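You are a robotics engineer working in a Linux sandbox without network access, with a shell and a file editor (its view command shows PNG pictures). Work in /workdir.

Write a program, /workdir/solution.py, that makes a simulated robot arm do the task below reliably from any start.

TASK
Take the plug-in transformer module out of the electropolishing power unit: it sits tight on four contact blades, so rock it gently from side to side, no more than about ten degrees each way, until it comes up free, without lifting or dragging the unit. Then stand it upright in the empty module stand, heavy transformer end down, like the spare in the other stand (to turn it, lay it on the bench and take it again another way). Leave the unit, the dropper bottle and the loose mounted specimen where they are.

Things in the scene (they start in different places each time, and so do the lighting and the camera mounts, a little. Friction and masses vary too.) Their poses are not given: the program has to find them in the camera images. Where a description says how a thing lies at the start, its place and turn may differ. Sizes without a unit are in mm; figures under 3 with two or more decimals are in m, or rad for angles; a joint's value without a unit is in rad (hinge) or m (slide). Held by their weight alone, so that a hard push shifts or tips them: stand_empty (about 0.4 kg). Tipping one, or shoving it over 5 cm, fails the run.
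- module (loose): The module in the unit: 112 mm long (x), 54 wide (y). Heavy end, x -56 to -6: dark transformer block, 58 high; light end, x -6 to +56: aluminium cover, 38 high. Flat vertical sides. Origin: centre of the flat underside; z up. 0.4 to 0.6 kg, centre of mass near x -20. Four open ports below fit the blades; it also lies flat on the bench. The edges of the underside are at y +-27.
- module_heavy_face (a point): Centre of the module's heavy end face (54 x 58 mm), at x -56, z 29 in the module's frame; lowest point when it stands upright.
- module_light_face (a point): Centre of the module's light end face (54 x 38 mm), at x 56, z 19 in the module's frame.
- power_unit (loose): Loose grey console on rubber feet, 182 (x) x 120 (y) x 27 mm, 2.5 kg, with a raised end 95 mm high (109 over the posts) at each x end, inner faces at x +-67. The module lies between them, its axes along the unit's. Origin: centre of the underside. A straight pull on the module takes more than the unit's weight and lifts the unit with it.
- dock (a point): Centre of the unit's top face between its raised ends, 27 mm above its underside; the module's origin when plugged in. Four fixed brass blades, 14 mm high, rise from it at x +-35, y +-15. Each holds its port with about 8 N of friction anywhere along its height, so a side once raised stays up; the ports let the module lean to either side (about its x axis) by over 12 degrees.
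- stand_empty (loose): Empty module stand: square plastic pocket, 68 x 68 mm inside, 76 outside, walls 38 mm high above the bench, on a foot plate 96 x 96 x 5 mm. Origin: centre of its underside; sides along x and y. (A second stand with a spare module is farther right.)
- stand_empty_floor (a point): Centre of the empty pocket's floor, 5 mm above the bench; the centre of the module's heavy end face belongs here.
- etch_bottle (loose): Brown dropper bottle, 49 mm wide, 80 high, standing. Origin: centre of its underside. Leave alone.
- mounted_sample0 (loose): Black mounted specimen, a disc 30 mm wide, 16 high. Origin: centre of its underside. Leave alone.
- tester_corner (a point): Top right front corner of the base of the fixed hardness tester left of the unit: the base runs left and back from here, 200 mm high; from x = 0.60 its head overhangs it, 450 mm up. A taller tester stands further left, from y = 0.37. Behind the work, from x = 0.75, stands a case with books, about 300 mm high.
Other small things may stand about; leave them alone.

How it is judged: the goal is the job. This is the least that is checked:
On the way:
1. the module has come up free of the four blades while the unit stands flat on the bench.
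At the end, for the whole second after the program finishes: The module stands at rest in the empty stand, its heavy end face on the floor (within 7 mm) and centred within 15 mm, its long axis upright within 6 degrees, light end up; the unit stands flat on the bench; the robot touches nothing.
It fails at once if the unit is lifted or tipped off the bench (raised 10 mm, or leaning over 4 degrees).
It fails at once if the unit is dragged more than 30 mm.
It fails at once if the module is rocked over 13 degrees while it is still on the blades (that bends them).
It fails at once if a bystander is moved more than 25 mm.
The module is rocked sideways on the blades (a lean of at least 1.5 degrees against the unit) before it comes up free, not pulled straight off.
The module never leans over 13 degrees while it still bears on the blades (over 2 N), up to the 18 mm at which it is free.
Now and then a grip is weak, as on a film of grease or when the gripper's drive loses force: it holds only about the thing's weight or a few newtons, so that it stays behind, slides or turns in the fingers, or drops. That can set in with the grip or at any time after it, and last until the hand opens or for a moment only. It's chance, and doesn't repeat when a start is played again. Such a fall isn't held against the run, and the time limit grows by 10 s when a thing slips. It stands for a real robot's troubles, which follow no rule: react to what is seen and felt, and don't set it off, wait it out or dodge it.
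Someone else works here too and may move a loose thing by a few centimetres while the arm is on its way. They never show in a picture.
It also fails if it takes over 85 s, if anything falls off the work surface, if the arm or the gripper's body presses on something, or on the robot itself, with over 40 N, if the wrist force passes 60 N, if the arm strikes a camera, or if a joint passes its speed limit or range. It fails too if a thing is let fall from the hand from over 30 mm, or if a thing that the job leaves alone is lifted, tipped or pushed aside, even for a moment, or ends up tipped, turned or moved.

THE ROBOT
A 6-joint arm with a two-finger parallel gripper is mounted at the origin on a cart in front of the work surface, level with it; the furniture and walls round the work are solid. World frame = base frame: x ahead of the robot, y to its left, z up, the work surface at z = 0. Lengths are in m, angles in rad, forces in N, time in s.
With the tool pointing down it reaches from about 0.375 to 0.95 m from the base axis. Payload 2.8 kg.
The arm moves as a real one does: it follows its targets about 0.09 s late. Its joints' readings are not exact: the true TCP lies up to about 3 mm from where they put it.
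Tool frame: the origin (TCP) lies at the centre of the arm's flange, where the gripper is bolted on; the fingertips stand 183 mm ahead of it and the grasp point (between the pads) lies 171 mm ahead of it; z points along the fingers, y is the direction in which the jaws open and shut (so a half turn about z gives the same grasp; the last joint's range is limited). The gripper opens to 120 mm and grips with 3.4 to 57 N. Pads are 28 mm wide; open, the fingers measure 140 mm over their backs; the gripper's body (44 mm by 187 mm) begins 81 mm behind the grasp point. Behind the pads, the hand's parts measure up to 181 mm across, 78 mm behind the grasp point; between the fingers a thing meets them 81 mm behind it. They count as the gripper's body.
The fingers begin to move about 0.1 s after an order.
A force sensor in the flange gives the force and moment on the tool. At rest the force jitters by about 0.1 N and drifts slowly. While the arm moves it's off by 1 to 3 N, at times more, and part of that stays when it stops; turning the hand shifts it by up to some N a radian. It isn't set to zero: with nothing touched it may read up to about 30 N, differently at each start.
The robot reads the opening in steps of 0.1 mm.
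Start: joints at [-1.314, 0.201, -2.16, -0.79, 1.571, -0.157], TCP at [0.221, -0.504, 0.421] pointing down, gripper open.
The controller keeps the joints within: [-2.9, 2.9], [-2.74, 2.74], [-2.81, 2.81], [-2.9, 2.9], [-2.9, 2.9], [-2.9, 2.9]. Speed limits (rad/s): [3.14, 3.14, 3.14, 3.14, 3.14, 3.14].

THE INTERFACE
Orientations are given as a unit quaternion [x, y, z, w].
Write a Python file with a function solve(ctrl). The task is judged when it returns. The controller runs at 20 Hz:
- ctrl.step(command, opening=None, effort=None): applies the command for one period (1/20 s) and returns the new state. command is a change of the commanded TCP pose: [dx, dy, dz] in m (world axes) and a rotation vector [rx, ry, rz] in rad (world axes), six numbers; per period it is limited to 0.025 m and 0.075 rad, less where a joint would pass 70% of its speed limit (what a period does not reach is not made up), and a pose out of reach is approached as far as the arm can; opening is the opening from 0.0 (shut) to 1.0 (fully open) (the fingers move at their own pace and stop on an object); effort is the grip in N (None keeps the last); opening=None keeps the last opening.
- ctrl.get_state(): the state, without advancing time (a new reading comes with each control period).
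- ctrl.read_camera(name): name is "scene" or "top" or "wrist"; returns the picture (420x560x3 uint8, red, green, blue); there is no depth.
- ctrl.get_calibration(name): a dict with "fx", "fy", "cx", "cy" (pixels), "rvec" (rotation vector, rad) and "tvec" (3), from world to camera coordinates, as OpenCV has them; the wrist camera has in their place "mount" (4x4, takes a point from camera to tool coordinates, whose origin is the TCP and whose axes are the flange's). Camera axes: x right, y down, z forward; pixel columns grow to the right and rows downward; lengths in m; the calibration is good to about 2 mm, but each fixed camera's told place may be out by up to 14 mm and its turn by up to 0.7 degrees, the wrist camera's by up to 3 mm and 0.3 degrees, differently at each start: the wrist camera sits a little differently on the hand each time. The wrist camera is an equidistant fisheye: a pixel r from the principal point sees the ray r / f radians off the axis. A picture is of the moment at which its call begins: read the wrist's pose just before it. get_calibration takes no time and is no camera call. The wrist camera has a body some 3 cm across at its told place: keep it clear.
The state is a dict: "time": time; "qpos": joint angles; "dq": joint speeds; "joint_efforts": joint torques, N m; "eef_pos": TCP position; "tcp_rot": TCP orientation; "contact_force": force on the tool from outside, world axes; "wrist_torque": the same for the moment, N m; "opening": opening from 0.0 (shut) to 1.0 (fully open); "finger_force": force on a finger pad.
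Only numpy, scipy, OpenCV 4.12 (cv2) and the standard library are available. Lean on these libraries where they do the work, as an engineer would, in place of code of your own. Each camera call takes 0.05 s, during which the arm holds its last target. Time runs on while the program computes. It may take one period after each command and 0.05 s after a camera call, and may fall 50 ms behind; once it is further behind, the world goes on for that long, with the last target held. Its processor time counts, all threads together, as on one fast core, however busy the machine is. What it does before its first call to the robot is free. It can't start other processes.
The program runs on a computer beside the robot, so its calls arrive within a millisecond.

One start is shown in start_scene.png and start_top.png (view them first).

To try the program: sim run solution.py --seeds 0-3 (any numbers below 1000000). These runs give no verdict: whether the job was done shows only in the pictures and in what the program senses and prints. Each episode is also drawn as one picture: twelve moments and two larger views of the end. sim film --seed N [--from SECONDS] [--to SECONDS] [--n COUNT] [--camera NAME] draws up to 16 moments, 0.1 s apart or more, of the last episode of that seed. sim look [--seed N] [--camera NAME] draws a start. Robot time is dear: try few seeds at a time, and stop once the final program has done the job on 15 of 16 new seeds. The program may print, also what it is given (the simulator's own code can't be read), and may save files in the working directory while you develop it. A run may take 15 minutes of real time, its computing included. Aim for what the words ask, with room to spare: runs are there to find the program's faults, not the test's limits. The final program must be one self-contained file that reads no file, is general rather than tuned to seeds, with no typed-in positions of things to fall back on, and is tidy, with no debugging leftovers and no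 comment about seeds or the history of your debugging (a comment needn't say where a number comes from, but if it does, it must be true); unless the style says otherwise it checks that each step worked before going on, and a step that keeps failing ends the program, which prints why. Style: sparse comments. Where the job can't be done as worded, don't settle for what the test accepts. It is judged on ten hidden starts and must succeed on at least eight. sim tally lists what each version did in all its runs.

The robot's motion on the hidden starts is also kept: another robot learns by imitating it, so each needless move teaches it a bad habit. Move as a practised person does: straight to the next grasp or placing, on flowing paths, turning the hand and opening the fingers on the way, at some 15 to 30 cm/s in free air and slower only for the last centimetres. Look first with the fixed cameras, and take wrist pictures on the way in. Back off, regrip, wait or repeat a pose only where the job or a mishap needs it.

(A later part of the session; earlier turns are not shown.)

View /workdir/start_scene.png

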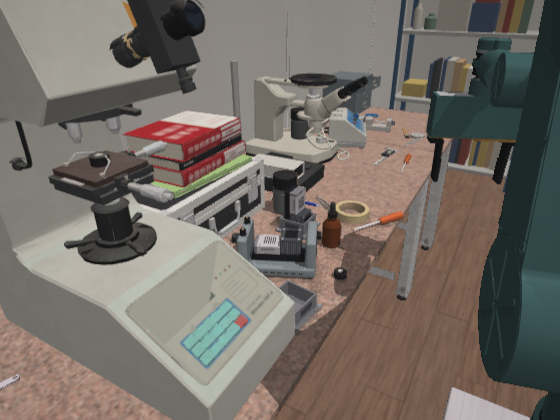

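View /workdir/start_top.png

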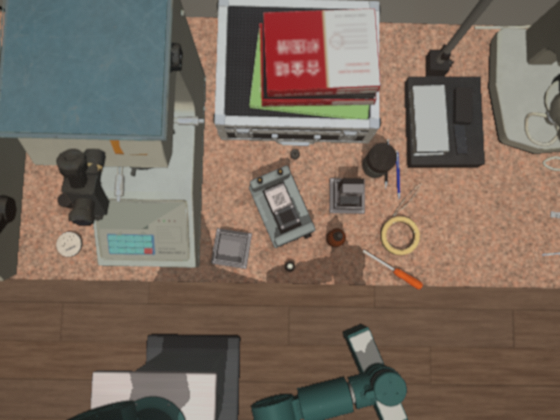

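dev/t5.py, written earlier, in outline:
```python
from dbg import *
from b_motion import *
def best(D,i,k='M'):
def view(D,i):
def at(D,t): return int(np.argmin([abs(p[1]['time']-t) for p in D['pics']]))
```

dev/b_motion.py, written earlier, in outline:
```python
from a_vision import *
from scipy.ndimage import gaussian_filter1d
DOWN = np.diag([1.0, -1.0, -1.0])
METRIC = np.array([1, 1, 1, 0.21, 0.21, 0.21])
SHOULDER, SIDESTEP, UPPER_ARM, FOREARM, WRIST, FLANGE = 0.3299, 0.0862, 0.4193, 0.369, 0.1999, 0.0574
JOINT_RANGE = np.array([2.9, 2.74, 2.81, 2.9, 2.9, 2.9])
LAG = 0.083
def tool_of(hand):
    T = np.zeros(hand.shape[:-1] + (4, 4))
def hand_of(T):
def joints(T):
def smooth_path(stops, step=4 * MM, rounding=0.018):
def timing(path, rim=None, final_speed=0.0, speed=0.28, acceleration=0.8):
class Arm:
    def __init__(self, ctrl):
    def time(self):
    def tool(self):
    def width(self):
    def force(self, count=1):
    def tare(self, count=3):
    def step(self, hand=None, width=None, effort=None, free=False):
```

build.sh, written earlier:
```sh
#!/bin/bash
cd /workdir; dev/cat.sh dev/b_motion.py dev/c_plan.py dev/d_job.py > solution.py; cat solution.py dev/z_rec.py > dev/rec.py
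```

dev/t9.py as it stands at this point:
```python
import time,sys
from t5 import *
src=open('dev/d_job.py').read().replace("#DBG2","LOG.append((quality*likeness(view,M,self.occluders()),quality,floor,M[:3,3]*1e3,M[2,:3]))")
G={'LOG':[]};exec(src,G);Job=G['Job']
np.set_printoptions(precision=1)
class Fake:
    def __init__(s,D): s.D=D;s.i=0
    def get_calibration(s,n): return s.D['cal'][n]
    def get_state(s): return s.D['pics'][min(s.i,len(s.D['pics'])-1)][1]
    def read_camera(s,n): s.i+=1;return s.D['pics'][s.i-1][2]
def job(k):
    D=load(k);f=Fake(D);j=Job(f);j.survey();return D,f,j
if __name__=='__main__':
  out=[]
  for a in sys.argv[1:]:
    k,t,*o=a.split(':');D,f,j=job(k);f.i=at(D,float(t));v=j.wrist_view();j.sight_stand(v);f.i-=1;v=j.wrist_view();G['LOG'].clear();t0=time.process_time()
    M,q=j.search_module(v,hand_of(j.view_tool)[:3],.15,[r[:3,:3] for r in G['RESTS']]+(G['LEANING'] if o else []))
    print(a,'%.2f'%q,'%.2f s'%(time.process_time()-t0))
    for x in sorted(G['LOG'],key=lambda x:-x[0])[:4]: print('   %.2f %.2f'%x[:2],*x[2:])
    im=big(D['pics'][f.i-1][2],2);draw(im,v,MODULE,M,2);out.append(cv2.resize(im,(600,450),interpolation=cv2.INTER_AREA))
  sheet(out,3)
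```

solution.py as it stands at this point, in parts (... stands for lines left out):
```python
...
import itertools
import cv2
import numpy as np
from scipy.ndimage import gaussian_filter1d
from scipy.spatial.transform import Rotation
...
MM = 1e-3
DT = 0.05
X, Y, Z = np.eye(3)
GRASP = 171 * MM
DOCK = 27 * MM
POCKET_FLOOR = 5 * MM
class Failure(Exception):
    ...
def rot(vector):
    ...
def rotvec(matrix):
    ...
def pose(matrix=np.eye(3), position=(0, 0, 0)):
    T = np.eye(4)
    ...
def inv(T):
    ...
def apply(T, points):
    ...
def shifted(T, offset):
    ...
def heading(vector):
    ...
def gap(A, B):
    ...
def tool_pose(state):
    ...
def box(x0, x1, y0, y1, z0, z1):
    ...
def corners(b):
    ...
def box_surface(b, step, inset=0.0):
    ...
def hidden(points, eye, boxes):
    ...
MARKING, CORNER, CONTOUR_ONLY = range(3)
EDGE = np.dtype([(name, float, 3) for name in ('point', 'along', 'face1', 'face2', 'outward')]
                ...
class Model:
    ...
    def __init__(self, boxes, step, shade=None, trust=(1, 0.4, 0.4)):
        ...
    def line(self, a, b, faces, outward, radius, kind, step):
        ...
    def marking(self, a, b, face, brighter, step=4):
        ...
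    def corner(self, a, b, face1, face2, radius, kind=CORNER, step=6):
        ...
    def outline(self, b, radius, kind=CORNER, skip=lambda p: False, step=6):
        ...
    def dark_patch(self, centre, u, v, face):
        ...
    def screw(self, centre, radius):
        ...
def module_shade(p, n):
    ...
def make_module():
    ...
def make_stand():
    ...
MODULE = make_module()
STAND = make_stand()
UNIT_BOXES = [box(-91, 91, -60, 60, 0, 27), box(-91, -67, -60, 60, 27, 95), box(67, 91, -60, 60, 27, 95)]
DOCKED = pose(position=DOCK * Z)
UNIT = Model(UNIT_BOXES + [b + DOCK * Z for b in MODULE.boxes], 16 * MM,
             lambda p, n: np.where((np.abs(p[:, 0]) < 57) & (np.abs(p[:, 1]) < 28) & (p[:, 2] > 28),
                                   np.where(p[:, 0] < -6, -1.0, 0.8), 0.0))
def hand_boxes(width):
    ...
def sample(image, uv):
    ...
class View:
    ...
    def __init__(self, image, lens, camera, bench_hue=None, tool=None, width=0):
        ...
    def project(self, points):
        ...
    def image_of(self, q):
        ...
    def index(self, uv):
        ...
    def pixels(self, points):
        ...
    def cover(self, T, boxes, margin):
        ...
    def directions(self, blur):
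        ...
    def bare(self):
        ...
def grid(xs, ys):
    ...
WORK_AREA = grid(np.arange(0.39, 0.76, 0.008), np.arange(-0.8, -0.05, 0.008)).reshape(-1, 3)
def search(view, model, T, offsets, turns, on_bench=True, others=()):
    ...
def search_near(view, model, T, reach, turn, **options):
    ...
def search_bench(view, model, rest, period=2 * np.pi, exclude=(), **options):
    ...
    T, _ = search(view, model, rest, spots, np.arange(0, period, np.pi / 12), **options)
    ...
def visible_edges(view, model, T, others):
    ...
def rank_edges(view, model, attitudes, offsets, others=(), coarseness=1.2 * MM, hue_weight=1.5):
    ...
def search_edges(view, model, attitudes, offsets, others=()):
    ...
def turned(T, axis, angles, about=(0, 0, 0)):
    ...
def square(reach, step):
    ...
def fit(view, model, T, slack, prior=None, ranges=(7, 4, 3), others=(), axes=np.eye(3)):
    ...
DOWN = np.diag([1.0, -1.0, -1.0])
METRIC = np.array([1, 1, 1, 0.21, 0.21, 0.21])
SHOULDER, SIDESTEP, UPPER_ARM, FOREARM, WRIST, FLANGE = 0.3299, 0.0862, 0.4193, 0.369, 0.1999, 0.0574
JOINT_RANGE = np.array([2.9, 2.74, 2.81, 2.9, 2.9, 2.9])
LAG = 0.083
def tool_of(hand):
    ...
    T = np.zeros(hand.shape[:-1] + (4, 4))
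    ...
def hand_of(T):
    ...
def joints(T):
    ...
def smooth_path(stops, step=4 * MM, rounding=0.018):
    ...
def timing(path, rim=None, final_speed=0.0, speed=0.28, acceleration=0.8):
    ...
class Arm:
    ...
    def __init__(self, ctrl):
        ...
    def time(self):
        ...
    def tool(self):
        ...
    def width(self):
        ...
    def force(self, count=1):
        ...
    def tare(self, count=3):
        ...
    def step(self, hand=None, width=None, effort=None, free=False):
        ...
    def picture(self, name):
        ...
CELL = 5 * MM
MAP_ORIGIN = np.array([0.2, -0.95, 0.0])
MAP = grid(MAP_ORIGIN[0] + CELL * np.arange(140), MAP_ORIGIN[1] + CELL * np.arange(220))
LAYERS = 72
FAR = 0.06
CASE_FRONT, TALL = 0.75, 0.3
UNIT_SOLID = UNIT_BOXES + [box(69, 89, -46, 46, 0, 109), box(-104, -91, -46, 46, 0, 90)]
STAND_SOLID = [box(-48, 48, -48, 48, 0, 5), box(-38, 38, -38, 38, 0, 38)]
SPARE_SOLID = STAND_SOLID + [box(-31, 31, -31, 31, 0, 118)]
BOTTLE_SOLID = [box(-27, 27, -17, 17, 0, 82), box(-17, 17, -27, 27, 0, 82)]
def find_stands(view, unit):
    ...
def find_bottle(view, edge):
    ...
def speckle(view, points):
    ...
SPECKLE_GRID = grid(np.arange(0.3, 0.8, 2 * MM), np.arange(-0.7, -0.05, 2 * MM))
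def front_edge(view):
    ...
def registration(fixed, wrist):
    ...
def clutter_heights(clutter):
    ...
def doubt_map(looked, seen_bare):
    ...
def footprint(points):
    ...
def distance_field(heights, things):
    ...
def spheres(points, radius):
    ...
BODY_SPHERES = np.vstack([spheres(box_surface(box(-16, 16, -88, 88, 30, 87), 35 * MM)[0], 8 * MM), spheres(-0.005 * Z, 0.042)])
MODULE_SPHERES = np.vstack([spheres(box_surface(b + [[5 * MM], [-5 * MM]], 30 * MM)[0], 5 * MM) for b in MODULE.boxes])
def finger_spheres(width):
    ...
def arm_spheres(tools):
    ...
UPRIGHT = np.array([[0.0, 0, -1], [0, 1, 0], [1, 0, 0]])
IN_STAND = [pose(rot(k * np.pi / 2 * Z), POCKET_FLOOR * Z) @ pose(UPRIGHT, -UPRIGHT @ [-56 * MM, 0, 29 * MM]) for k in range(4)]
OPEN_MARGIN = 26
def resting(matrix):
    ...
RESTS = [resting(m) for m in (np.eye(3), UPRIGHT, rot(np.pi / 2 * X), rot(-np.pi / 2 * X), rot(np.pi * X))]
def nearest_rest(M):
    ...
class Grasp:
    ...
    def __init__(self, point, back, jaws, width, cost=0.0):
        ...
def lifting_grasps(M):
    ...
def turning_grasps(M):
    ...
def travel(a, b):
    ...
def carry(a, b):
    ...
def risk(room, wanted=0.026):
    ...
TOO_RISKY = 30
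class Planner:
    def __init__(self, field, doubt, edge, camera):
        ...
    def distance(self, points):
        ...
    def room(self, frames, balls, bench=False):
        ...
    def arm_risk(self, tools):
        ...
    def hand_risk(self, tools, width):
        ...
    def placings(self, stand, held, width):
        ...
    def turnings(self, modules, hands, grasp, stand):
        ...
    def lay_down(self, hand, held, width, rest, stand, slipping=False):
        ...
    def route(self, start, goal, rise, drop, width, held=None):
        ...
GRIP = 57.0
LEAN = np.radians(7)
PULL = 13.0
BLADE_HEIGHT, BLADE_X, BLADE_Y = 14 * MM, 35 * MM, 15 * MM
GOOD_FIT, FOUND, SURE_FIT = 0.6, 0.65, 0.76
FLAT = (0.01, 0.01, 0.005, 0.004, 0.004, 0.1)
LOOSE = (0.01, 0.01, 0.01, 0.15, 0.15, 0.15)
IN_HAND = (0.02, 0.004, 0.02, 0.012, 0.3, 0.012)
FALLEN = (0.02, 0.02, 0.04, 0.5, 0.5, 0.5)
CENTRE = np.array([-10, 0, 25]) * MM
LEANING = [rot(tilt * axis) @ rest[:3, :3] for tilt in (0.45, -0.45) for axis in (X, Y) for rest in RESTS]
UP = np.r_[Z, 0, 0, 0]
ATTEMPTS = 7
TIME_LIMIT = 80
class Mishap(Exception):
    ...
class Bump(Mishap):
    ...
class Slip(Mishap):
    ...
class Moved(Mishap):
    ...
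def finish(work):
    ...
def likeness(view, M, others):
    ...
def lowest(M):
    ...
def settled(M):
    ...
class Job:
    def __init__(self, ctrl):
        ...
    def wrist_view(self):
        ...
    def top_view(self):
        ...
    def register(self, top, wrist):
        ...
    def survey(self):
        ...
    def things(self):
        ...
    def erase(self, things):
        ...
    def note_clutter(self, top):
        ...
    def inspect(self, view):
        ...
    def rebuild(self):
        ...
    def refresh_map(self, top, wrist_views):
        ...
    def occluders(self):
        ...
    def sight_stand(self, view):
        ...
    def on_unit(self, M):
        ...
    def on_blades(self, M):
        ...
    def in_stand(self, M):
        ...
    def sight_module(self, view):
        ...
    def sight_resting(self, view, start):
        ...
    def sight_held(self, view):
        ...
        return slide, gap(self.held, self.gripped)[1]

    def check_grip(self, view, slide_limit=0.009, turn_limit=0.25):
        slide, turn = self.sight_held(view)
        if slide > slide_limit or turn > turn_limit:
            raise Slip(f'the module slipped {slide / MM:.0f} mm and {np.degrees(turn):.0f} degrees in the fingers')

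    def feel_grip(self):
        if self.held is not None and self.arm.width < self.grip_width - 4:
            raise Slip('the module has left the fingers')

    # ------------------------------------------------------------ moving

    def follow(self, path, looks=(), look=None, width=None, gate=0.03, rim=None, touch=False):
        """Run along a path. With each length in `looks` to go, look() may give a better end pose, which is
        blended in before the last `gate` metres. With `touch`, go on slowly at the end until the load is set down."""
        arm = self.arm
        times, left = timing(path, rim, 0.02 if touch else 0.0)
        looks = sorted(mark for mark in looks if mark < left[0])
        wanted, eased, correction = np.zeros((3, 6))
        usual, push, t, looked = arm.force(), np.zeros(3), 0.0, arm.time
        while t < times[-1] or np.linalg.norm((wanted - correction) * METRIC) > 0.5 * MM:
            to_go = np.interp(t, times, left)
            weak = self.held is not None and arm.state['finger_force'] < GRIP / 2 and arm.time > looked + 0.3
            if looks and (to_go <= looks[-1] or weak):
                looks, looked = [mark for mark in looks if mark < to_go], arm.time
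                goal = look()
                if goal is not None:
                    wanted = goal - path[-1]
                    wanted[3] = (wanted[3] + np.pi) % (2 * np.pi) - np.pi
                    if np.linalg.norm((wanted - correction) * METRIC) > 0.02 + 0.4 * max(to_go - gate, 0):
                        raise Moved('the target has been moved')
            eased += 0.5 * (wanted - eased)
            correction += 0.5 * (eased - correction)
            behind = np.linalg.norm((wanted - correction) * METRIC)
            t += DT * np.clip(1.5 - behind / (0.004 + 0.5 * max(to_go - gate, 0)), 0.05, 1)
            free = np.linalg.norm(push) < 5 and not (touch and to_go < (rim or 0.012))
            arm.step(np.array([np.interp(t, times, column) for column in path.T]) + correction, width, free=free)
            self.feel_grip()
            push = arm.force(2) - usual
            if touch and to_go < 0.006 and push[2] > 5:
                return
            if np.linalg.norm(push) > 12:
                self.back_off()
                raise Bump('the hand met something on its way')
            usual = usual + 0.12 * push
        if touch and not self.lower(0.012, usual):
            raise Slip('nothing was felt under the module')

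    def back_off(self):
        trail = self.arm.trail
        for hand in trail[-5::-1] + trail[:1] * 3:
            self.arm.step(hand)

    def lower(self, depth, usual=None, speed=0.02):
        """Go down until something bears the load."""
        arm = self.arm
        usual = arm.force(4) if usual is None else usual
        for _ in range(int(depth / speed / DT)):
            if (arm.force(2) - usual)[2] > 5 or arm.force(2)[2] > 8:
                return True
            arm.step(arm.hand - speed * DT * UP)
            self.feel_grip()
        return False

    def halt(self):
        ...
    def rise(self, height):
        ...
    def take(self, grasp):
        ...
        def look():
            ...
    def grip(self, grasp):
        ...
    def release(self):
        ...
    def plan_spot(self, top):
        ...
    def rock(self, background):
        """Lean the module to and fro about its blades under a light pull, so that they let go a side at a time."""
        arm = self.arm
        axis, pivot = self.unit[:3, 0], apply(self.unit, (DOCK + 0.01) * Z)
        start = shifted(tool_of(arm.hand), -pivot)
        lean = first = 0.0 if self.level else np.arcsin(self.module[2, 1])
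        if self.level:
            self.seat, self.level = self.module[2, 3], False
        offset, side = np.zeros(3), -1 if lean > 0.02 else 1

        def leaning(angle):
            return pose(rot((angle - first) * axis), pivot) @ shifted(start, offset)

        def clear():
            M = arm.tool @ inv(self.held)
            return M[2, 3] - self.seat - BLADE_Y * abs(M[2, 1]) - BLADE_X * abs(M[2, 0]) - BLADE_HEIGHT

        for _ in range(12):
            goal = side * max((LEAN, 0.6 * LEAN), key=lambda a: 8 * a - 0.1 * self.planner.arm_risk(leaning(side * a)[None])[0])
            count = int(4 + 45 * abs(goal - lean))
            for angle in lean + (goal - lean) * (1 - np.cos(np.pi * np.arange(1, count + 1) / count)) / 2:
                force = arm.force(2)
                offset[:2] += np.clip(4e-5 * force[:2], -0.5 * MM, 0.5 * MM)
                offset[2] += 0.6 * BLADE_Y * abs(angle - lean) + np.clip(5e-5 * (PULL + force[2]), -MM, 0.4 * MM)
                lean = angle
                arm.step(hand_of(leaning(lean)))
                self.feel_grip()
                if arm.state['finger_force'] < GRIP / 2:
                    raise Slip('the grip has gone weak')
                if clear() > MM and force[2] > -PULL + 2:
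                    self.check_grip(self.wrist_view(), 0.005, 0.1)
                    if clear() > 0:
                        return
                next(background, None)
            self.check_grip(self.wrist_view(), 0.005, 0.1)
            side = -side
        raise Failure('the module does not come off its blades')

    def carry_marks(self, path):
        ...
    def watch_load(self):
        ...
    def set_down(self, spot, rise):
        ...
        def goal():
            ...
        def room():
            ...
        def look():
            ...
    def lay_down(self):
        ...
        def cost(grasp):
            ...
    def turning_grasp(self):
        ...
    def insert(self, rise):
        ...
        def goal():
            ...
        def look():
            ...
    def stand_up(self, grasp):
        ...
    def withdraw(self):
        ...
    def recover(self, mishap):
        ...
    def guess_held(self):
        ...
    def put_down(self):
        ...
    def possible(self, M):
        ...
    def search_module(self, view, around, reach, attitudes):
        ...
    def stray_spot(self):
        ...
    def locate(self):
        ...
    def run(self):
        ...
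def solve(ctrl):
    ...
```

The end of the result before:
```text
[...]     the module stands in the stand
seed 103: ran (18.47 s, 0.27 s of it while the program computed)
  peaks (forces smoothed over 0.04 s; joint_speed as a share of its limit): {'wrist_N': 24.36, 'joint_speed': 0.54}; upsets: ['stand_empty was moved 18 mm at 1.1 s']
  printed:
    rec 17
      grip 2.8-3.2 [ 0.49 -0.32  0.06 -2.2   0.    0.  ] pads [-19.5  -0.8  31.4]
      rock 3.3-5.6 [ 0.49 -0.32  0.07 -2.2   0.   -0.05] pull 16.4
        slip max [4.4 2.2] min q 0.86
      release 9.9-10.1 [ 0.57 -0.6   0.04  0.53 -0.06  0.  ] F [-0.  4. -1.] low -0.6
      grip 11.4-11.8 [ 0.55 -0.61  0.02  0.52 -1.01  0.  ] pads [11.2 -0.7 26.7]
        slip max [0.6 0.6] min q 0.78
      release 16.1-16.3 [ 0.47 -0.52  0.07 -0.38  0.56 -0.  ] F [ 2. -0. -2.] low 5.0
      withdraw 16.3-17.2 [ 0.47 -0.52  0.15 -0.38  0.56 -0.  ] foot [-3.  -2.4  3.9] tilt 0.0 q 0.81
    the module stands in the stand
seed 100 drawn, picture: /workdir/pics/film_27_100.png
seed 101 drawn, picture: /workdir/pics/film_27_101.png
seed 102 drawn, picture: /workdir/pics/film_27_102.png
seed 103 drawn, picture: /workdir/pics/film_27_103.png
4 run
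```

```bash
cd /workdir && cat > dev/pk.py <<'E'
import sys
from t5 import *
for k in sys.argv[1:]:
    D=load(k);L=D['log'];t=np.array([l[0]['time'] for l in L]);F=np.array([l[0]['contact_force'] for l in L]);F=F-F[0];n=np.linalg.norm(F,axis=1)
    print(k,[(round(t[i],2),F[i].round().tolist()) for i in range(1,len(t)-1) if n[i]>11 and n[i]>=n[max(0,i-6):i+7].max()])
E
python3 dev/pk.py 17 18 19 20; python3 -c "
import cv2,numpy as np
ims=[cv2.imread(f'pics/film_27_{s}.png') for s in (100,101,102,103)]
cv2.imwrite('m.png',np.vstack([np.hstack([i[675:] for i in ims[:2]]),np.hstack([i[675:] for i in ims[2:]])]))"
```

View /workdir/m.png

View /workdir/pics/film_27_100.png

```text
17 [(np.float64(3.49), [-12.0, 8.0, 22.0]), (np.float64(4.04), [4.0, -1.0, -16.0]), (np.float64(4.59), [0.0, -7.0, -14.0]), (np.float64(6.09), [-6.0, -1.0, -10.0]), (np.float64(9.12), [-4.0, 5.0, -11.0]), (np.float64(16.17), [-3.0, 4.0, 13.0])]
18 [(np.float64(3.64), [-11.0, 3.0, 18.0]), (np.float64(4.29), [1.0, -6.0, -14.0]), (np.float64(4.79), [3.0, -3.0, -14.0]), (np.float64(5.54), [3.0, -1.0, -14.0]), (np.float64(6.39), [-4.0, 2.0, -11.0]), (np.float64(7.44), [1.0, 1.0, -12.0]), (np.float64(8.44), [-3.0, 3.0, 15.0]), (np.float64(13.79), [-7.0, 2.0, 26.0])]
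19 [(np.float64(3.8), [2.0, 8.0, 16.0]), (np.float64(4.35), [5.0, 4.0, -14.0]), (np.float64(4.9), [-2.0, -1.0, -13.0]), (np.float64(5.65), [-4.0, 1.0, -15.0]), (np.float64(6.4), [-7.0, 5.0, -9.0]), (np.float64(19.75), [-8.0, 4.0, 28.0])]
20 [(np.float64(4.89), [9.0, -10.0, -4.0]), (np.float64(5.54), [5.0, -7.0, -15.0]), (np.float64(6.49), [-3.0, -6.0, -12.0]), (np.float64(9.29), [1.0, 0.0, -13.0]), (np.float64(10.14), [-1.0, 3.0, 12.0]), (np.float64(15.39), [-5.0, 0.0, 26.0])]
```

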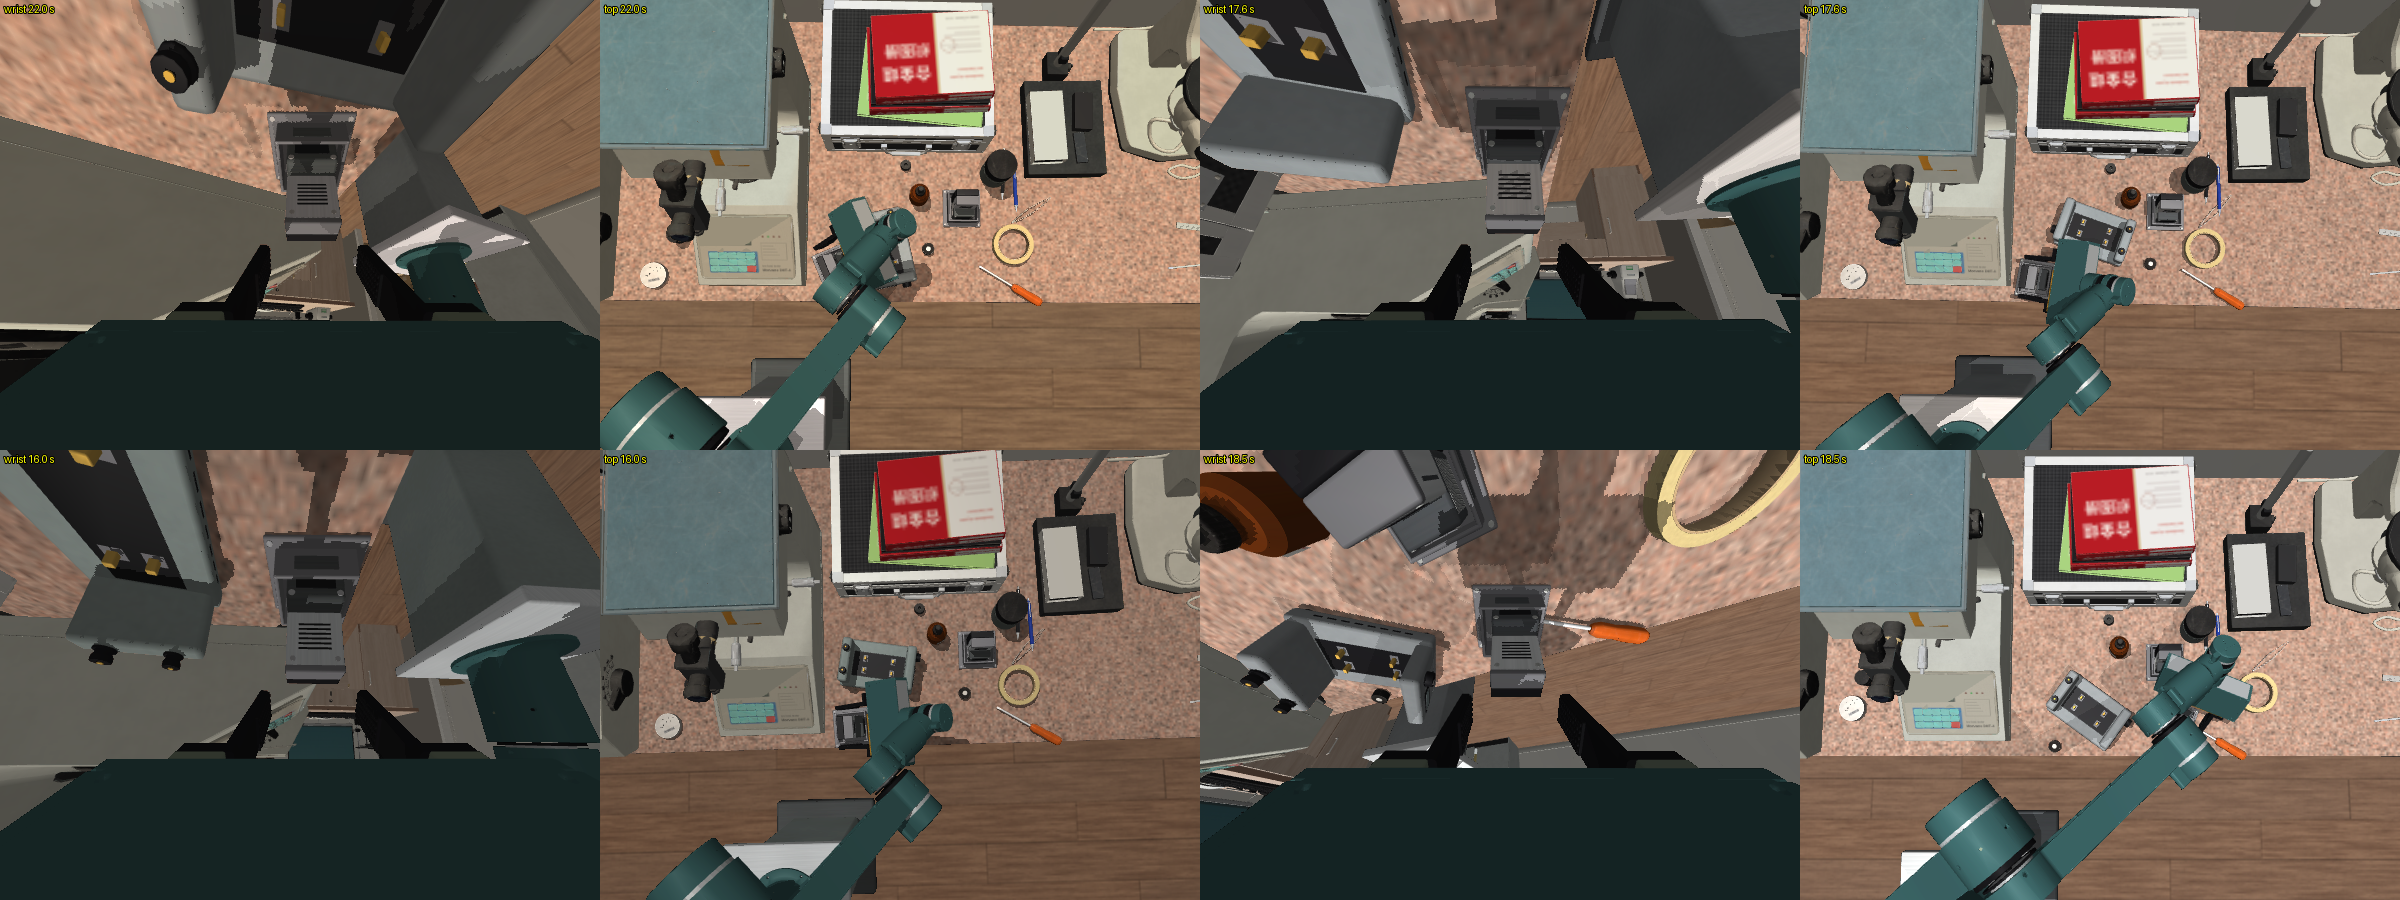

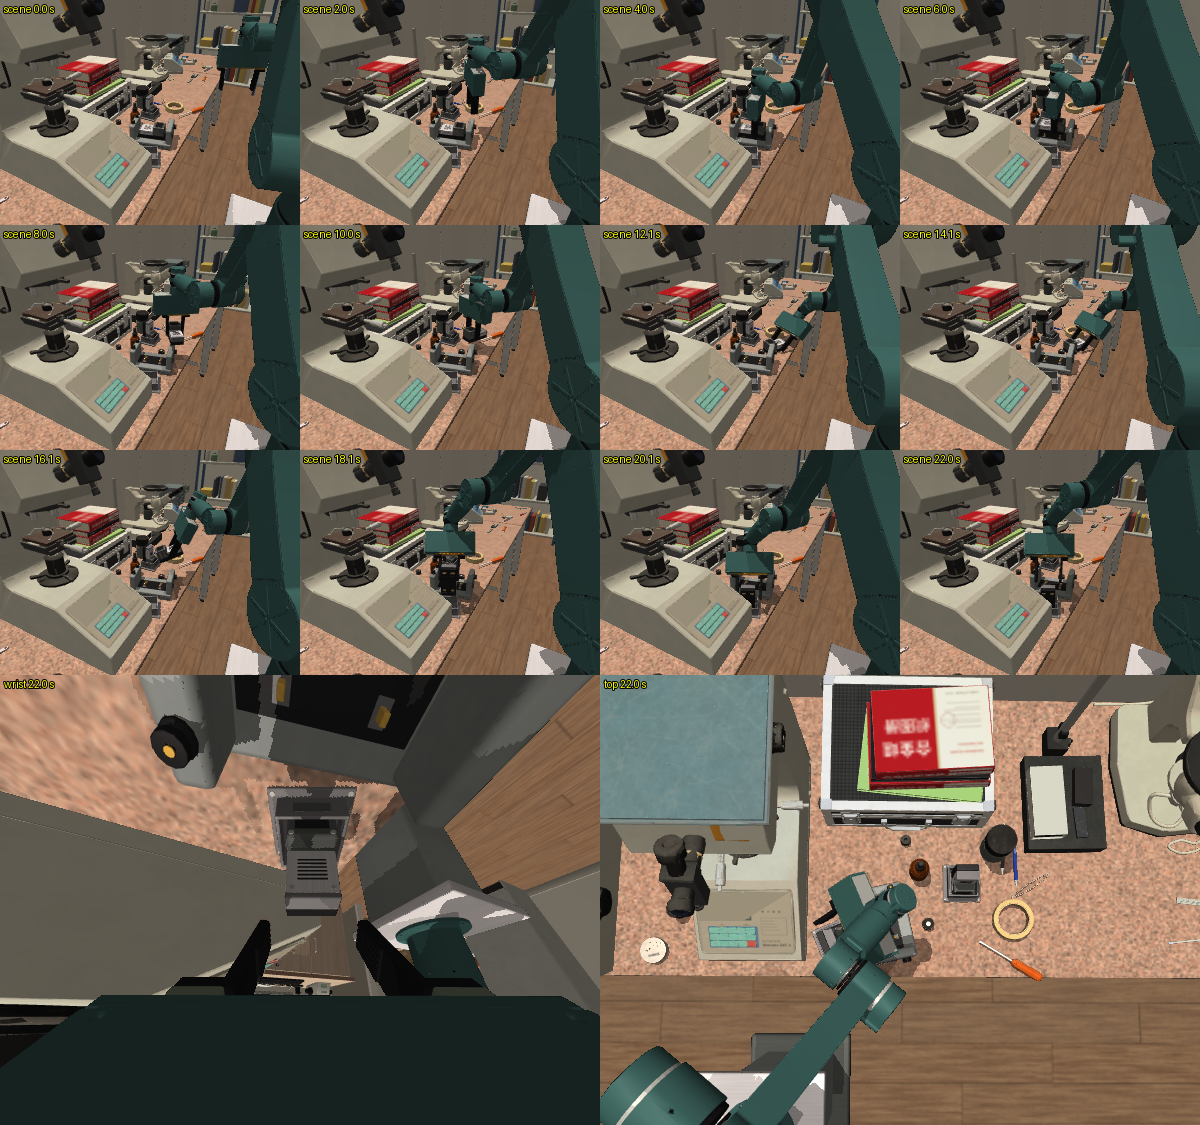

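```bash
cd /workdir && cat > dev/lg.py <<'E'
import sys
from t5 import *
from b_motion import *
D=load(sys.argv[1]);L=D['log'];F0=L[0][0]['contact_force']
for st,c,o in L:
    if float(sys.argv[2])<=st['time']<=float(sys.argv[3]):
        h=hand_of(tool_pose(st));print('%.2f'%st['time'],(h[:3]*1e3).round(1),np.degrees(h[3:]).round(1),(st['contact_force']-F0).round(1),(c[:3]*1e3).round(1),'%.1f %.0f'%(st['opening']*120,st['finger_force']))
E
python3 dev/lg.py 19 18.9 19.95; echo; python3 dev/lg.py 20 14.9 15.6; echo; python3 dev/lg.py 17 3.1 4.7; echo; python3 dev/lg.py 19 12.5 13.2
```

```text
18.90 [ 468.8 -174.8  101.4] [-66.7  42.5  -0.4] [ 0.3  0.1 -6.2] [ 0.1  0.3 -1.4] 53.7 57
18.95 [ 468.9 -174.1  100. ] [-66.6  42.5  -0.4] [-0.3  0.3 -6.6] [ 0.   0.  -1.5] 53.7 57
19.00 [ 468.9 -173.7   98.5] [-66.6  42.5  -0.4] [ 0.   0.9 -6.6] [ 0.   0.  -1.6] 53.7 57
19.05 [ 468.9 -173.5   96.9] [-66.6  42.5  -0.4] [ 0.4  0.1 -5.8] [ 0.   0.  -1.8] 53.7 57
19.10 [ 469.  -173.4   95.2] [-66.5  42.5  -0.4] [ 0.4  0.4 -5.9] [ 0.   0.  -1.8] 53.7 57
19.15 [ 469.1 -173.3   93.4] [-66.5  42.5  -0.4] [ 0.5  1.5 -6.1] [ 0.   0.  -2.5] 53.7 57
19.20 [ 469.1 -173.2   91.3] [-66.5  42.5  -0.4] [ 0.2  0.6 -6.8] [ 0.   0.  -2.9] 53.7 57
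19.25 [ 469.3 -173.2   88.8] [-66.5  42.5  -0.4] [ 1.   1.1 -6.1] [ 0.   0.  -3.4] 53.7 57
19.30 [ 469.3 -173.2   85.8] [-66.5  42.5  -0.4] [-0.   1.  -5.8] [ 0.   0.  -3.5] 53.7 57
19.35 [ 469.2 -173.1   82.3] [-66.5  42.5  -0.4] [ 0.3  1.9 -6.2] [ 0.   0.  -2.9] 53.7 57
19.40 [ 468.9 -172.8   78.8] [-66.5  42.6  -0.4] [ 1.1  0.7 -6.5] [ 0.  0. -2.] 53.7 57
19.45 [ 468.5 -172.5   75.8] [-66.6  42.6  -0.5] [-0.1  1.1 -6.7] [ 0.   0.  -1.8] 53.7 57
19.50 [ 468.4 -172.4   73.7] [-66.6  42.6  -0.5] [-0.8  0.4 -6.5] [ 0.   0.  -0.8] 53.7 57
19.55 [ 468.6 -172.5   72.3] [-66.6  42.6  -0.5] [ 0.6  0.7 -6.2] [ 0.  0. -1.] 53.7 57
19.60 [ 469.  -172.9   72.2] [-66.6  42.6  -0.5] [-1.3  1.2  3.1] [ 0.  0. -1.] 53.7 57
19.65 [ 469.2 -172.9   72.1] [-66.7  42.6  -0.5] [-4.4  2.3 15. ] [ 0.  0. -1.] 53.7 57
19.70 [ 469.4 -173.    72.1] [-66.8  42.6  -0.6] [-7.1  3.6 25.2] [0. 0. 0.] 53.7 57
19.75 [ 469.5 -173.    72. ] [-66.8  42.6  -0.6] [-8.   3.8 28.4] [0. 0. 0.] 53.7 57
19.80 [ 470.8 -173.7   70.5] [-66.3  42.3  -0.1] [ 2.2 -1.1 -1.8] [0. 0. 0.] 60.0 0
19.85 [ 469.5 -173.4   69.8] [-66.4  42.4  -0.3] [-1.6  0.5 -1.6] [0. 0. 0.] 71.0 0
19.90 [ 470.3 -173.4   69.8] [-66.4  42.4  -0.2] [ 1.1  0.2 -1. ] [0.  0.  1.9] 76.8 0
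19.95 [ 469.9 -173.4   69.9] [-66.4  42.4  -0.2] [-0.3  0.8 -0.7] [-0.2 -0.1  2.2] 78.9 0

14.94 [ 442.6 -164.1   84.8] [-97.4  54.2   0.1] [ 2.6  0.8 -2.2] [ 0.  -0.  -2.1] 53.7 57
14.99 [ 442.3 -163.8   81.8] [-97.5  54.2  -0. ] [ 1.9  0.8 -2.3] [ 0.  -0.  -1.8] 53.7 57
15.04 [ 442.3 -163.6   79.7] [-97.5  54.3  -0. ] [ 1.8  0.4 -2.3] [ 0.  -0.  -0.9] 53.7 57
15.09 [ 442.4 -163.8   78.3] [-97.5  54.2  -0. ] [ 2.4 -0.2 -1. ] [ 0.  0. -1.] 53.7 57
15.14 [ 442.6 -163.9   77.4] [-97.4  54.2   0.1] [ 2.2 -0.  -1. ] [ 0.  0. -1.] 53.7 57
15.19 [ 442.9 -164.2   76.7] [-97.4  54.2   0.1] [ 2.   0.2 -1.1] [ 0.  0. -1.] 53.7 57
15.24 [ 443.  -164.3   75.8] [-97.3  54.2   0.2] [ 1.5  0.4 -1.7] [ 0.  0. -1.] 53.7 57
15.29 [ 443.6 -164.3   75.6] [-97.5  54.3   0.2] [-2.1  0.7 12. ] [ 0.  0. -1.] 53.7 57
15.34 [ 444.4 -164.4   75.6] [-97.6  54.3   0.3] [-2.6  0.2 20.5] [0. 0. 0.] 53.7 57
15.39 [ 444.7 -164.5   75.5] [-97.7  54.3   0.3] [-4.6  0.4 26. ] [0. 0. 0.] 53.7 57
15.44 [ 444.5 -164.9   74.2] [-97.2  54.1   0.5] [ 4.7 -0.1  2.8] [0. 0. 0.] 60.0 0
15.49 [ 443.4 -164.3   73.6] [-97.4  54.2   0.2] [1.9 1.7 2.7] [0. 0. 0.] 71.0 0
15.54 [ 443.9 -164.6   73.7] [-97.3  54.2   0.3] [3.  1.  2.7] [0.  0.  1.9] 76.8 0
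15.59 [ 443.6 -164.6   73.7] [-97.4  54.2   0.3] [1.7 0.6 2.9] [-0.1  0.1  2.1] 78.9 0

3.14 [ 488.7 -318.    56.9] [-125.7   -0.     0.2] [-1.1 -2.1  0.9] [ 0. -0.  0.] 54.0 12
3.19 [ 488.7 -318.    56.9] [-125.7   -0.     0.2] [-0.4 -2.6 -1.1] [0. 0. 0.] 53.7 57
3.34 [ 488.7 -318.    56.9] [-125.7   -0.     0.2] [-2.6 -0.4  0.6] [ 0.6 -0.4  0.4] 53.7 57
3.39 [ 488.7 -318.    56.9] [-125.7   -0.     0.1] [-5.3  1.8  3.6] [ 1.7 -1.2  0.5] 53.7 57
3.44 [ 488.8 -318.2   56.8] [-125.7   -0.    -0.1] [-11.4   7.   17.3] [ 2.5 -1.7  0.5] 53.7 57
3.49 [ 489.2 -318.5   57. ] [-125.7   -0.    -0.7] [-11.8   8.2  21.8] [ 2.9 -2.   0.4] 53.7 57
3.54 [ 489.7 -318.9   57.4] [-125.7    0.1   -1.6] [-8.9  7.  18.4] [ 3.  -2.   0.4] 53.7 57
3.59 [ 490.1 -319.3   57.8] [-125.7    0.2   -2.7] [-4.2  5.5 12.7] [ 2.8 -1.9  0.3] 53.7 57
3.64 [ 490.6 -319.6   58.3] [-125.7    0.3   -3.8] [0.4 3.5 6.4] [ 2.4 -1.5  0.3] 53.7 57
3.69 [ 490.8 -320.1   58.8] [-125.7    0.3   -4.9] [2.7 1.8 1.1] [ 1.7 -1.   0.3] 53.7 57
3.74 [ 491.  -320.4   59.1] [-125.7    0.4   -5.7] [ 4.6  1.1 -2.8] [ 0.8 -0.2  0.4] 53.7 57
3.84 [ 491.1 -320.6   59.5] [-125.8    0.4   -6.4] [ 6.4  0.6 -5. ] [-0.2  0.5  0.5] 53.7 57
3.89 [ 491.  -320.6   59.5] [-125.8    0.4   -6.4] [ 7.1 -0.6 -5.5] [-1.1  1.1  0.6] 53.7 57
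3.94 [ 491.  -320.6   59.5] [-125.8    0.4   -6.4] [ 5.8  0.7 -6.6] [-1.9  1.7  0.8] 53.7 57
3.99 [ 490.9 -320.5   59.6] [-125.9    0.4   -6. ] [  5.2  -0.2 -12.6] [-2.7  2.3  0.8] 53.7 57
4.04 [ 490.4 -320.2   60.3] [-125.9    0.3   -5.2] [  4.   -0.5 -16.3] [-3.4  2.8  0.6] 53.7 57
4.09 [ 489.8 -319.7   61.7] [-125.9    0.1   -4.1] [  1.6   1.6 -15.4] [-3.9  3.1  0.3] 53.7 57
4.14 [ 489.5 -319.3   62.5] [-125.9    0.1   -2.8] [  2.1   0.4 -12.9] [-4.2  3.3  0.1] 53.7 57
4.19 [ 489.1 -318.8   63. ] [-125.9   -0.    -1.3] [ -1.6   1.  -10.1] [-4.2  3.3  0.1] 53.7 57
4.24 [ 488.7 -318.3   63.4] [-125.9   -0.2    0.3] [-2.5  1.4 -7.3] [-4.1  3.1  0.1] 53.7 57
4.29 [ 488.3 -317.9   63.7] [-125.9   -0.2    1.8] [-3.5  0.2 -6.6] [-3.7  2.9  0.1] 53.7 57
4.34 [ 488.  -317.4   64. ] [-125.9   -0.3    3.2] [-3.1 -1.7 -7.1] [-3.2  2.4  0.1] 53.7 57
4.39 [ 487.6 -317.    64.3] [-125.9   -0.4    4.5] [-2.1 -3.  -8.3] [-2.4  1.8  0.1] 53.7 57
4.44 [ 487.3 -316.6   64.5] [-125.9   -0.5    5.5] [-1.  -4.4 -9.7] [-1.5  1.1  0.1] 53.7 57
4.49 [ 487.1 -316.3   64.8] [-126.    -0.5    6.3] [ -0.1  -5.5 -10.5] [-0.5  0.3  0.1] 53.7 57
4.59 [ 486.9 -316.    65.1] [-126.    -0.5    6.9] [  0.1  -7.1 -13.6] [ 0.5 -0.4  0.3] 53.7 57
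4.64 [ 486.8 -315.9   65.3] [-126.    -0.5    6.9] [ -0.9  -6.4 -13.2] [ 1.5 -1.2  0.4] 53.7 57
4.69 [ 486.8 -315.9   65.2] [-126.    -0.4    6.9] [-0.7 -6.9 -6.7] [ 2.4 -1.9  0.4] 53.7 57

12.50 [ 465.1 -484.2   24.1] [ 60.  -47.4   0. ] [1.3 3.5 2.5] [0. 0. 0.] 53.7 57
12.60 [ 465.2 -484.1   24.1] [ 60.  -47.4   0. ] [1.1 3.6 2.4] [0. 0. 2.] 53.8 32
12.65 [ 465.2 -484.1   24.1] [ 59.9 -47.4   0. ] [1.7 3.3 1.7] [-0.1 -0.   2.1] 54.0 15
12.70 [ 464.9 -483.7   24.1] [ 59.9 -47.5   0.2] [2.  2.4 1.6] [-0.1 -0.   5.3] 54.0 14
12.75 [ 464.1 -482.4   24.9] [ 59.7 -47.6   0.5] [ 1.5  2.8 -1.1] [-0.  -0.1  7.5] 54.0 14
12.80 [ 463.8 -481.9   29.5] [ 59.6 -47.6   0.7] [-0.2  5.7 -3.6] [ 0.1 -0.2 10. ] 54.0 14
12.85 [ 464.8 -483.7   39.1] [ 59.8 -47.4   0.3] [ 0.9  5.4 -2. ] [ 0.  -0.3 12.1] 53.8 14
12.95 [ 467.8 -489.3   62.7] [ 60.8 -46.9  -1.2] [2.  3.2 4.5] [-0.1  0.   6. ] 32.2 0
13.00 [ 468.2 -490.4   68.3] [ 61.  -46.7  -1.4] [1.7 1.9 3.4] [0.  0.  2.2] 11.4 0
13.05 [ 466.5 -487.8   69.9] [ 60.5 -46.9  -0.8] [-0.2  3.5  2.2] [0. 0. 0.] 3.9 0
13.10 [ 466.2 -486.4   70.8] [ 60.4 -47.   -0.6] [-0.   3.4  2.2] [0. 0. 0.] 1.4 0
13.15 [ 466.1 -486.3   71. ] [ 60.4 -47.   -0.6] [1.  3.3 2.4] [0. 0. 0.] 0.5 0
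13.20 [ 465.4 -486.    70.3] [ 60.2 -47.   -0.4] [-0.3  3.   1.2] [0. 0. 0.] 0.5 0
```

```bash
cd /workdir && python3 - <<'E'
def sub(p,pairs):
    s=open(p).read()
    for a,b in pairs:
        assert s.count(a)==1,(p,a,s.count(a))
        s=s.replace(a,b)
    open(p,'w').write(s)
sub('dev/d_job.py',[("""            if touch and to_go < 0.006 and push[2] > 5:
                return
""","""            if touch and to_go < 0.006 and (arm.force() - usual)[2] > 5:
                return self.ease()
"""),("""            if (arm.force(2) - usual)[2] > 5 or arm.force(2)[2] > 8:
                return True
""","""            if (arm.force() - usual)[2] > 5 or arm.force(2)[2] > 8:
                self.ease()
                return True
"""),("""    def back_off(self):""","""    def ease(self):
        \"\"\"Take back the last of the descent, which the lagging arm has yet to make.\"\"\"
        self.arm.hand = self.arm.hand + 2 * MM * UP

    def back_off(self):"""),
("offset, side = np.zeros(3), -1","offset, side = 1.5 * MM * Z, -1"),
("""            weak = self.held is not None and arm.state['finger_force'] < GRIP / 2 and arm.time > looked + 0.3
            if looks and (to_go <= looks[-1] or weak):
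""","""            if looks and (to_go <= looks[-1] or (self.weak_grip() and arm.time > looked + 0.3)):
"""),
("""    def feel_grip(self):
        if self.held is not None and self.arm.width < self.grip_width - 4:
            raise Slip('the module has left the fingers')
""","""    def weak_grip(self):
        return self.held is not None and self.arm.state['finger_force'] < GRIP / 2

    def feel_grip(self):
        if self.held is not None and self.arm.width < self.grip_width - 4:
            raise Slip('the module has left the fingers')
"""),
("""            self.feel_grip()
            push = arm.force(2) - usual
""","""            self.feel_grip()
            if touch and self.weak_grip() and np.linalg.norm((arm.hand - self.grip_hand)[:3]) < min(0.03, to_go):
                raise Slip('the grip has gone weak')
            push = arm.force(2) - usual
"""),
("""                if arm.state['finger_force'] < GRIP / 2:
""","""                if self.weak_grip():
""")])
E
dev/build.sh; python3 -m pyflakes solution.py; sim run dev/rec.py --seeds 104-107; python3 dev/pk.py 21 22 23 24 | sed 's/np.float64//g'
```

```text
seed 104: ran (16.63 s, 0.23 s of it while the program computed)
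  peaks (forces smoothed over 0.04 s; joint_speed as a share of its limit): {'wrist_N': 14.75, 'joint_speed': 0.58}
  printed:
    rec 21
      grip 3.2-3.6 [ 0.62 -0.25  0.06 -0.44  0.    0.  ] pads [-19.7   1.5  30.2]
      rock 3.6-5.9 [ 0.62 -0.26  0.07 -0.44  0.    0.12] pull 15.9
        slip max [1.8 1. ] min q 0.83
      release 8.4-8.6 [ 0.53 -0.41  0.03 -0.52 -0.    0.01] F [-0. -1. -1.] low 0.2
      grip 9.7-10.1 [ 0.51 -0.4   0.03 -0.52 -0.61 -0.  ] pads [13.3  1.4 25.2]
        slip max [0.6 0.7] min q 0.85
      release 14.3-14.5 [ 0.44 -0.52  0.08 -1.52  0.95  0.03] F [-1. -1. -0.] low 7.1
      withdraw 14.5-15.3 [ 0.44 -0.52  0.15 -1.52  0.95  0.03] foot [-0.6 -0.9  4.6] tilt 0.0 q 0.91
    the module stands in the stand
seed 105: ran (17.39 s, 0.14 s of it while the program computed)
  peaks (forces smoothed over 0.04 s; joint_speed as a share of its limit): {'wrist_N': 16.49, 'joint_speed': 0.59}; upsets: ['stand_empty was moved 29 mm at 1.4 s']
  printed:
    rec 24
      grip 3.0-3.4 [ 0.62 -0.28  0.06 -0.96  0.   -0.  ] pads [-20.6  -1.9  29.8]
      rock 3.4-5.8 [ 0.63 -0.28  0.07 -0.96  0.   -0.03] pull 15.2
        slip max [0.3 0.4] min q 0.83
      release 8.1-8.3 [ 0.55 -0.41  0.03 -1.05 -0.01  0.  ] F [-0.  1. -1.] low -0.0
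      grip 9.4-9.8 [ 0.53 -0.39  0.02 -1.05 -0.61 -0.  ] pads [14.2 -2.  23.7]
    9.8 s: the grip has gone weak
        slip max 0 min q 0.95
      release 10.3-10.5 [ 0.53 -0.39  0.02 -1.05 -0.61 -0.  ] F [-2. -1.  3.] low 0.4
      recover 9.8-10.6 [ 0.53 -0.39  0.02 -1.05 -0.61 -0.  ] 
      grip 10.8-11.2 [ 0.53 -0.39  0.03 -1.04 -0.61  0.  ] pads [ 9.7 -2.  28.1]
        slip max [0.7 1.9] min q 0.88
      release 15.0-15.2 [ 0.46 -0.28  0.07 -1.6   0.94 -0.  ] F [ 2. -7.  3.] low 4.9
      withdraw 15.2-16.1 [ 0.46 -0.28  0.15 -1.6   0.94 -0.  ] foot [ 1.3 -0.9  5.5] tilt 0.0 q 0.90
    the module stands in the stand
seed 106: ran (17.74 s, 0.19 s of it while the program computed)
  peaks (forces smoothed over 0.04 s; joint_speed as a share of its limit): {'wrist_N': 12.65, 'joint_speed': 0.58}
  printed:
    rec 22
      grip 3.6-4.0 [ 0.6  -0.24  0.06 -3.02  0.    0.  ] pads [-18.7   0.1  31.6]
      rock 4.1-6.2 [ 0.6  -0.24  0.07 -3.02  0.   -0.02] pull 12.8
        slip max [0.2 0.2] min q 0.88
      release 9.7-9.9 [ 0.62 -0.38  0.04 -0.78 -0.02 -0.  ] F [-3.  3.  0.] low 0.3
      grip 11.0-11.4 [ 0.6  -0.37  0.03 -0.79 -0.61  0.  ] pads [13.8  0.2 23.6]
        slip max [0.3 0.5] min q 0.90
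      release 15.4-15.6 [ 0.48 -0.41  0.08 -1.62  0.96  0.03] F [ 2. -0.  3.] low 5.5
      withdraw 15.6-16.4 [ 0.48 -0.41  0.15 -1.62  0.96  0.03] foot [-0.2 -1.9  4.5] tilt 0.0 q 0.94
    the module stands in the stand
seed 107: ran (18.32 s, 0.17 s of it while the program computed)
  peaks (forces smoothed over 0.04 s; joint_speed as a share of its limit): {'wrist_N': 14.69, 'joint_speed': 0.55}
  printed:
    rec 23
      grip 4.5-4.9 [ 0.58 -0.25  0.06  2.25  0.    0.  ] pads [-19.4  -0.2  31.7]
      rock 4.9-7.6 [ 0.59 -0.25  0.08  2.25  0.    0.06] pull 15.1
        slip max [4.5 0.1] min q 0.89
      release 10.2-10.4 [ 0.47 -0.34  0.04  1.31 -0.02  0.  ] F [0. 1. 0.] low -2.1
      grip 11.8-12.2 [ 0.47 -0.37  0.02  1.31 -1.01  0.  ] pads [11.4 -0.1 25.9]
        slip max [0.9 0.5] min q 0.81
      release 16.0-16.2 [ 0.47 -0.53  0.07  0.57  0.55 -0.01] F [ 2.  1. -3.] low 4.2
      withdraw 16.2-17.0 [ 0.47 -0.53  0.15  0.57  0.55 -0.01] foot [-1.   1.4  3.3] tilt 0.0 q 0.89
    the module stands in the stand
seed 104 drawn, picture: /workdir/pics/film_31_104.png
seed 105 drawn, picture: /workdir/pics/film_31_105.png
seed 106 drawn, picture: /workdir/pics/film_31_106.png
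seed 107 drawn, picture: /workdir/pics/film_31_107.png
4 run
21 [((4.82), [4.0, -1.0, -15.0]), ((5.72), [-10.0, 3.0, -13.0]), ((6.42), [-6.0, 0.0, -10.0])]
22 [((4.34), [12.0, -2.0, 9.0]), ((4.99), [9.0, -3.0, -12.0]), ((5.49), [-2.0, -11.0, -5.0]), ((5.94), [2.0, -5.0, -12.0]), ((11.94), [-2.0, -0.0, -12.0])]
23 [((5.12), [-12.0, 8.0, 6.0]), ((5.57), [3.0, 3.0, -14.0]), ((6.47), [-2.0, 1.0, -15.0]), ((8.07), [-8.0, 4.0, -10.0])]
24 [((3.74), [-1.0, 7.0, 15.0]), ((4.59), [7.0, -2.0, -13.0]), ((5.49), [-1.0, -4.0, -15.0]), ((6.29), [-4.0, 2.0, -11.0]), ((11.74), [-3.0, 4.0, -14.0]), ((15.09), [-3.0, -4.0, 14.0])]
```

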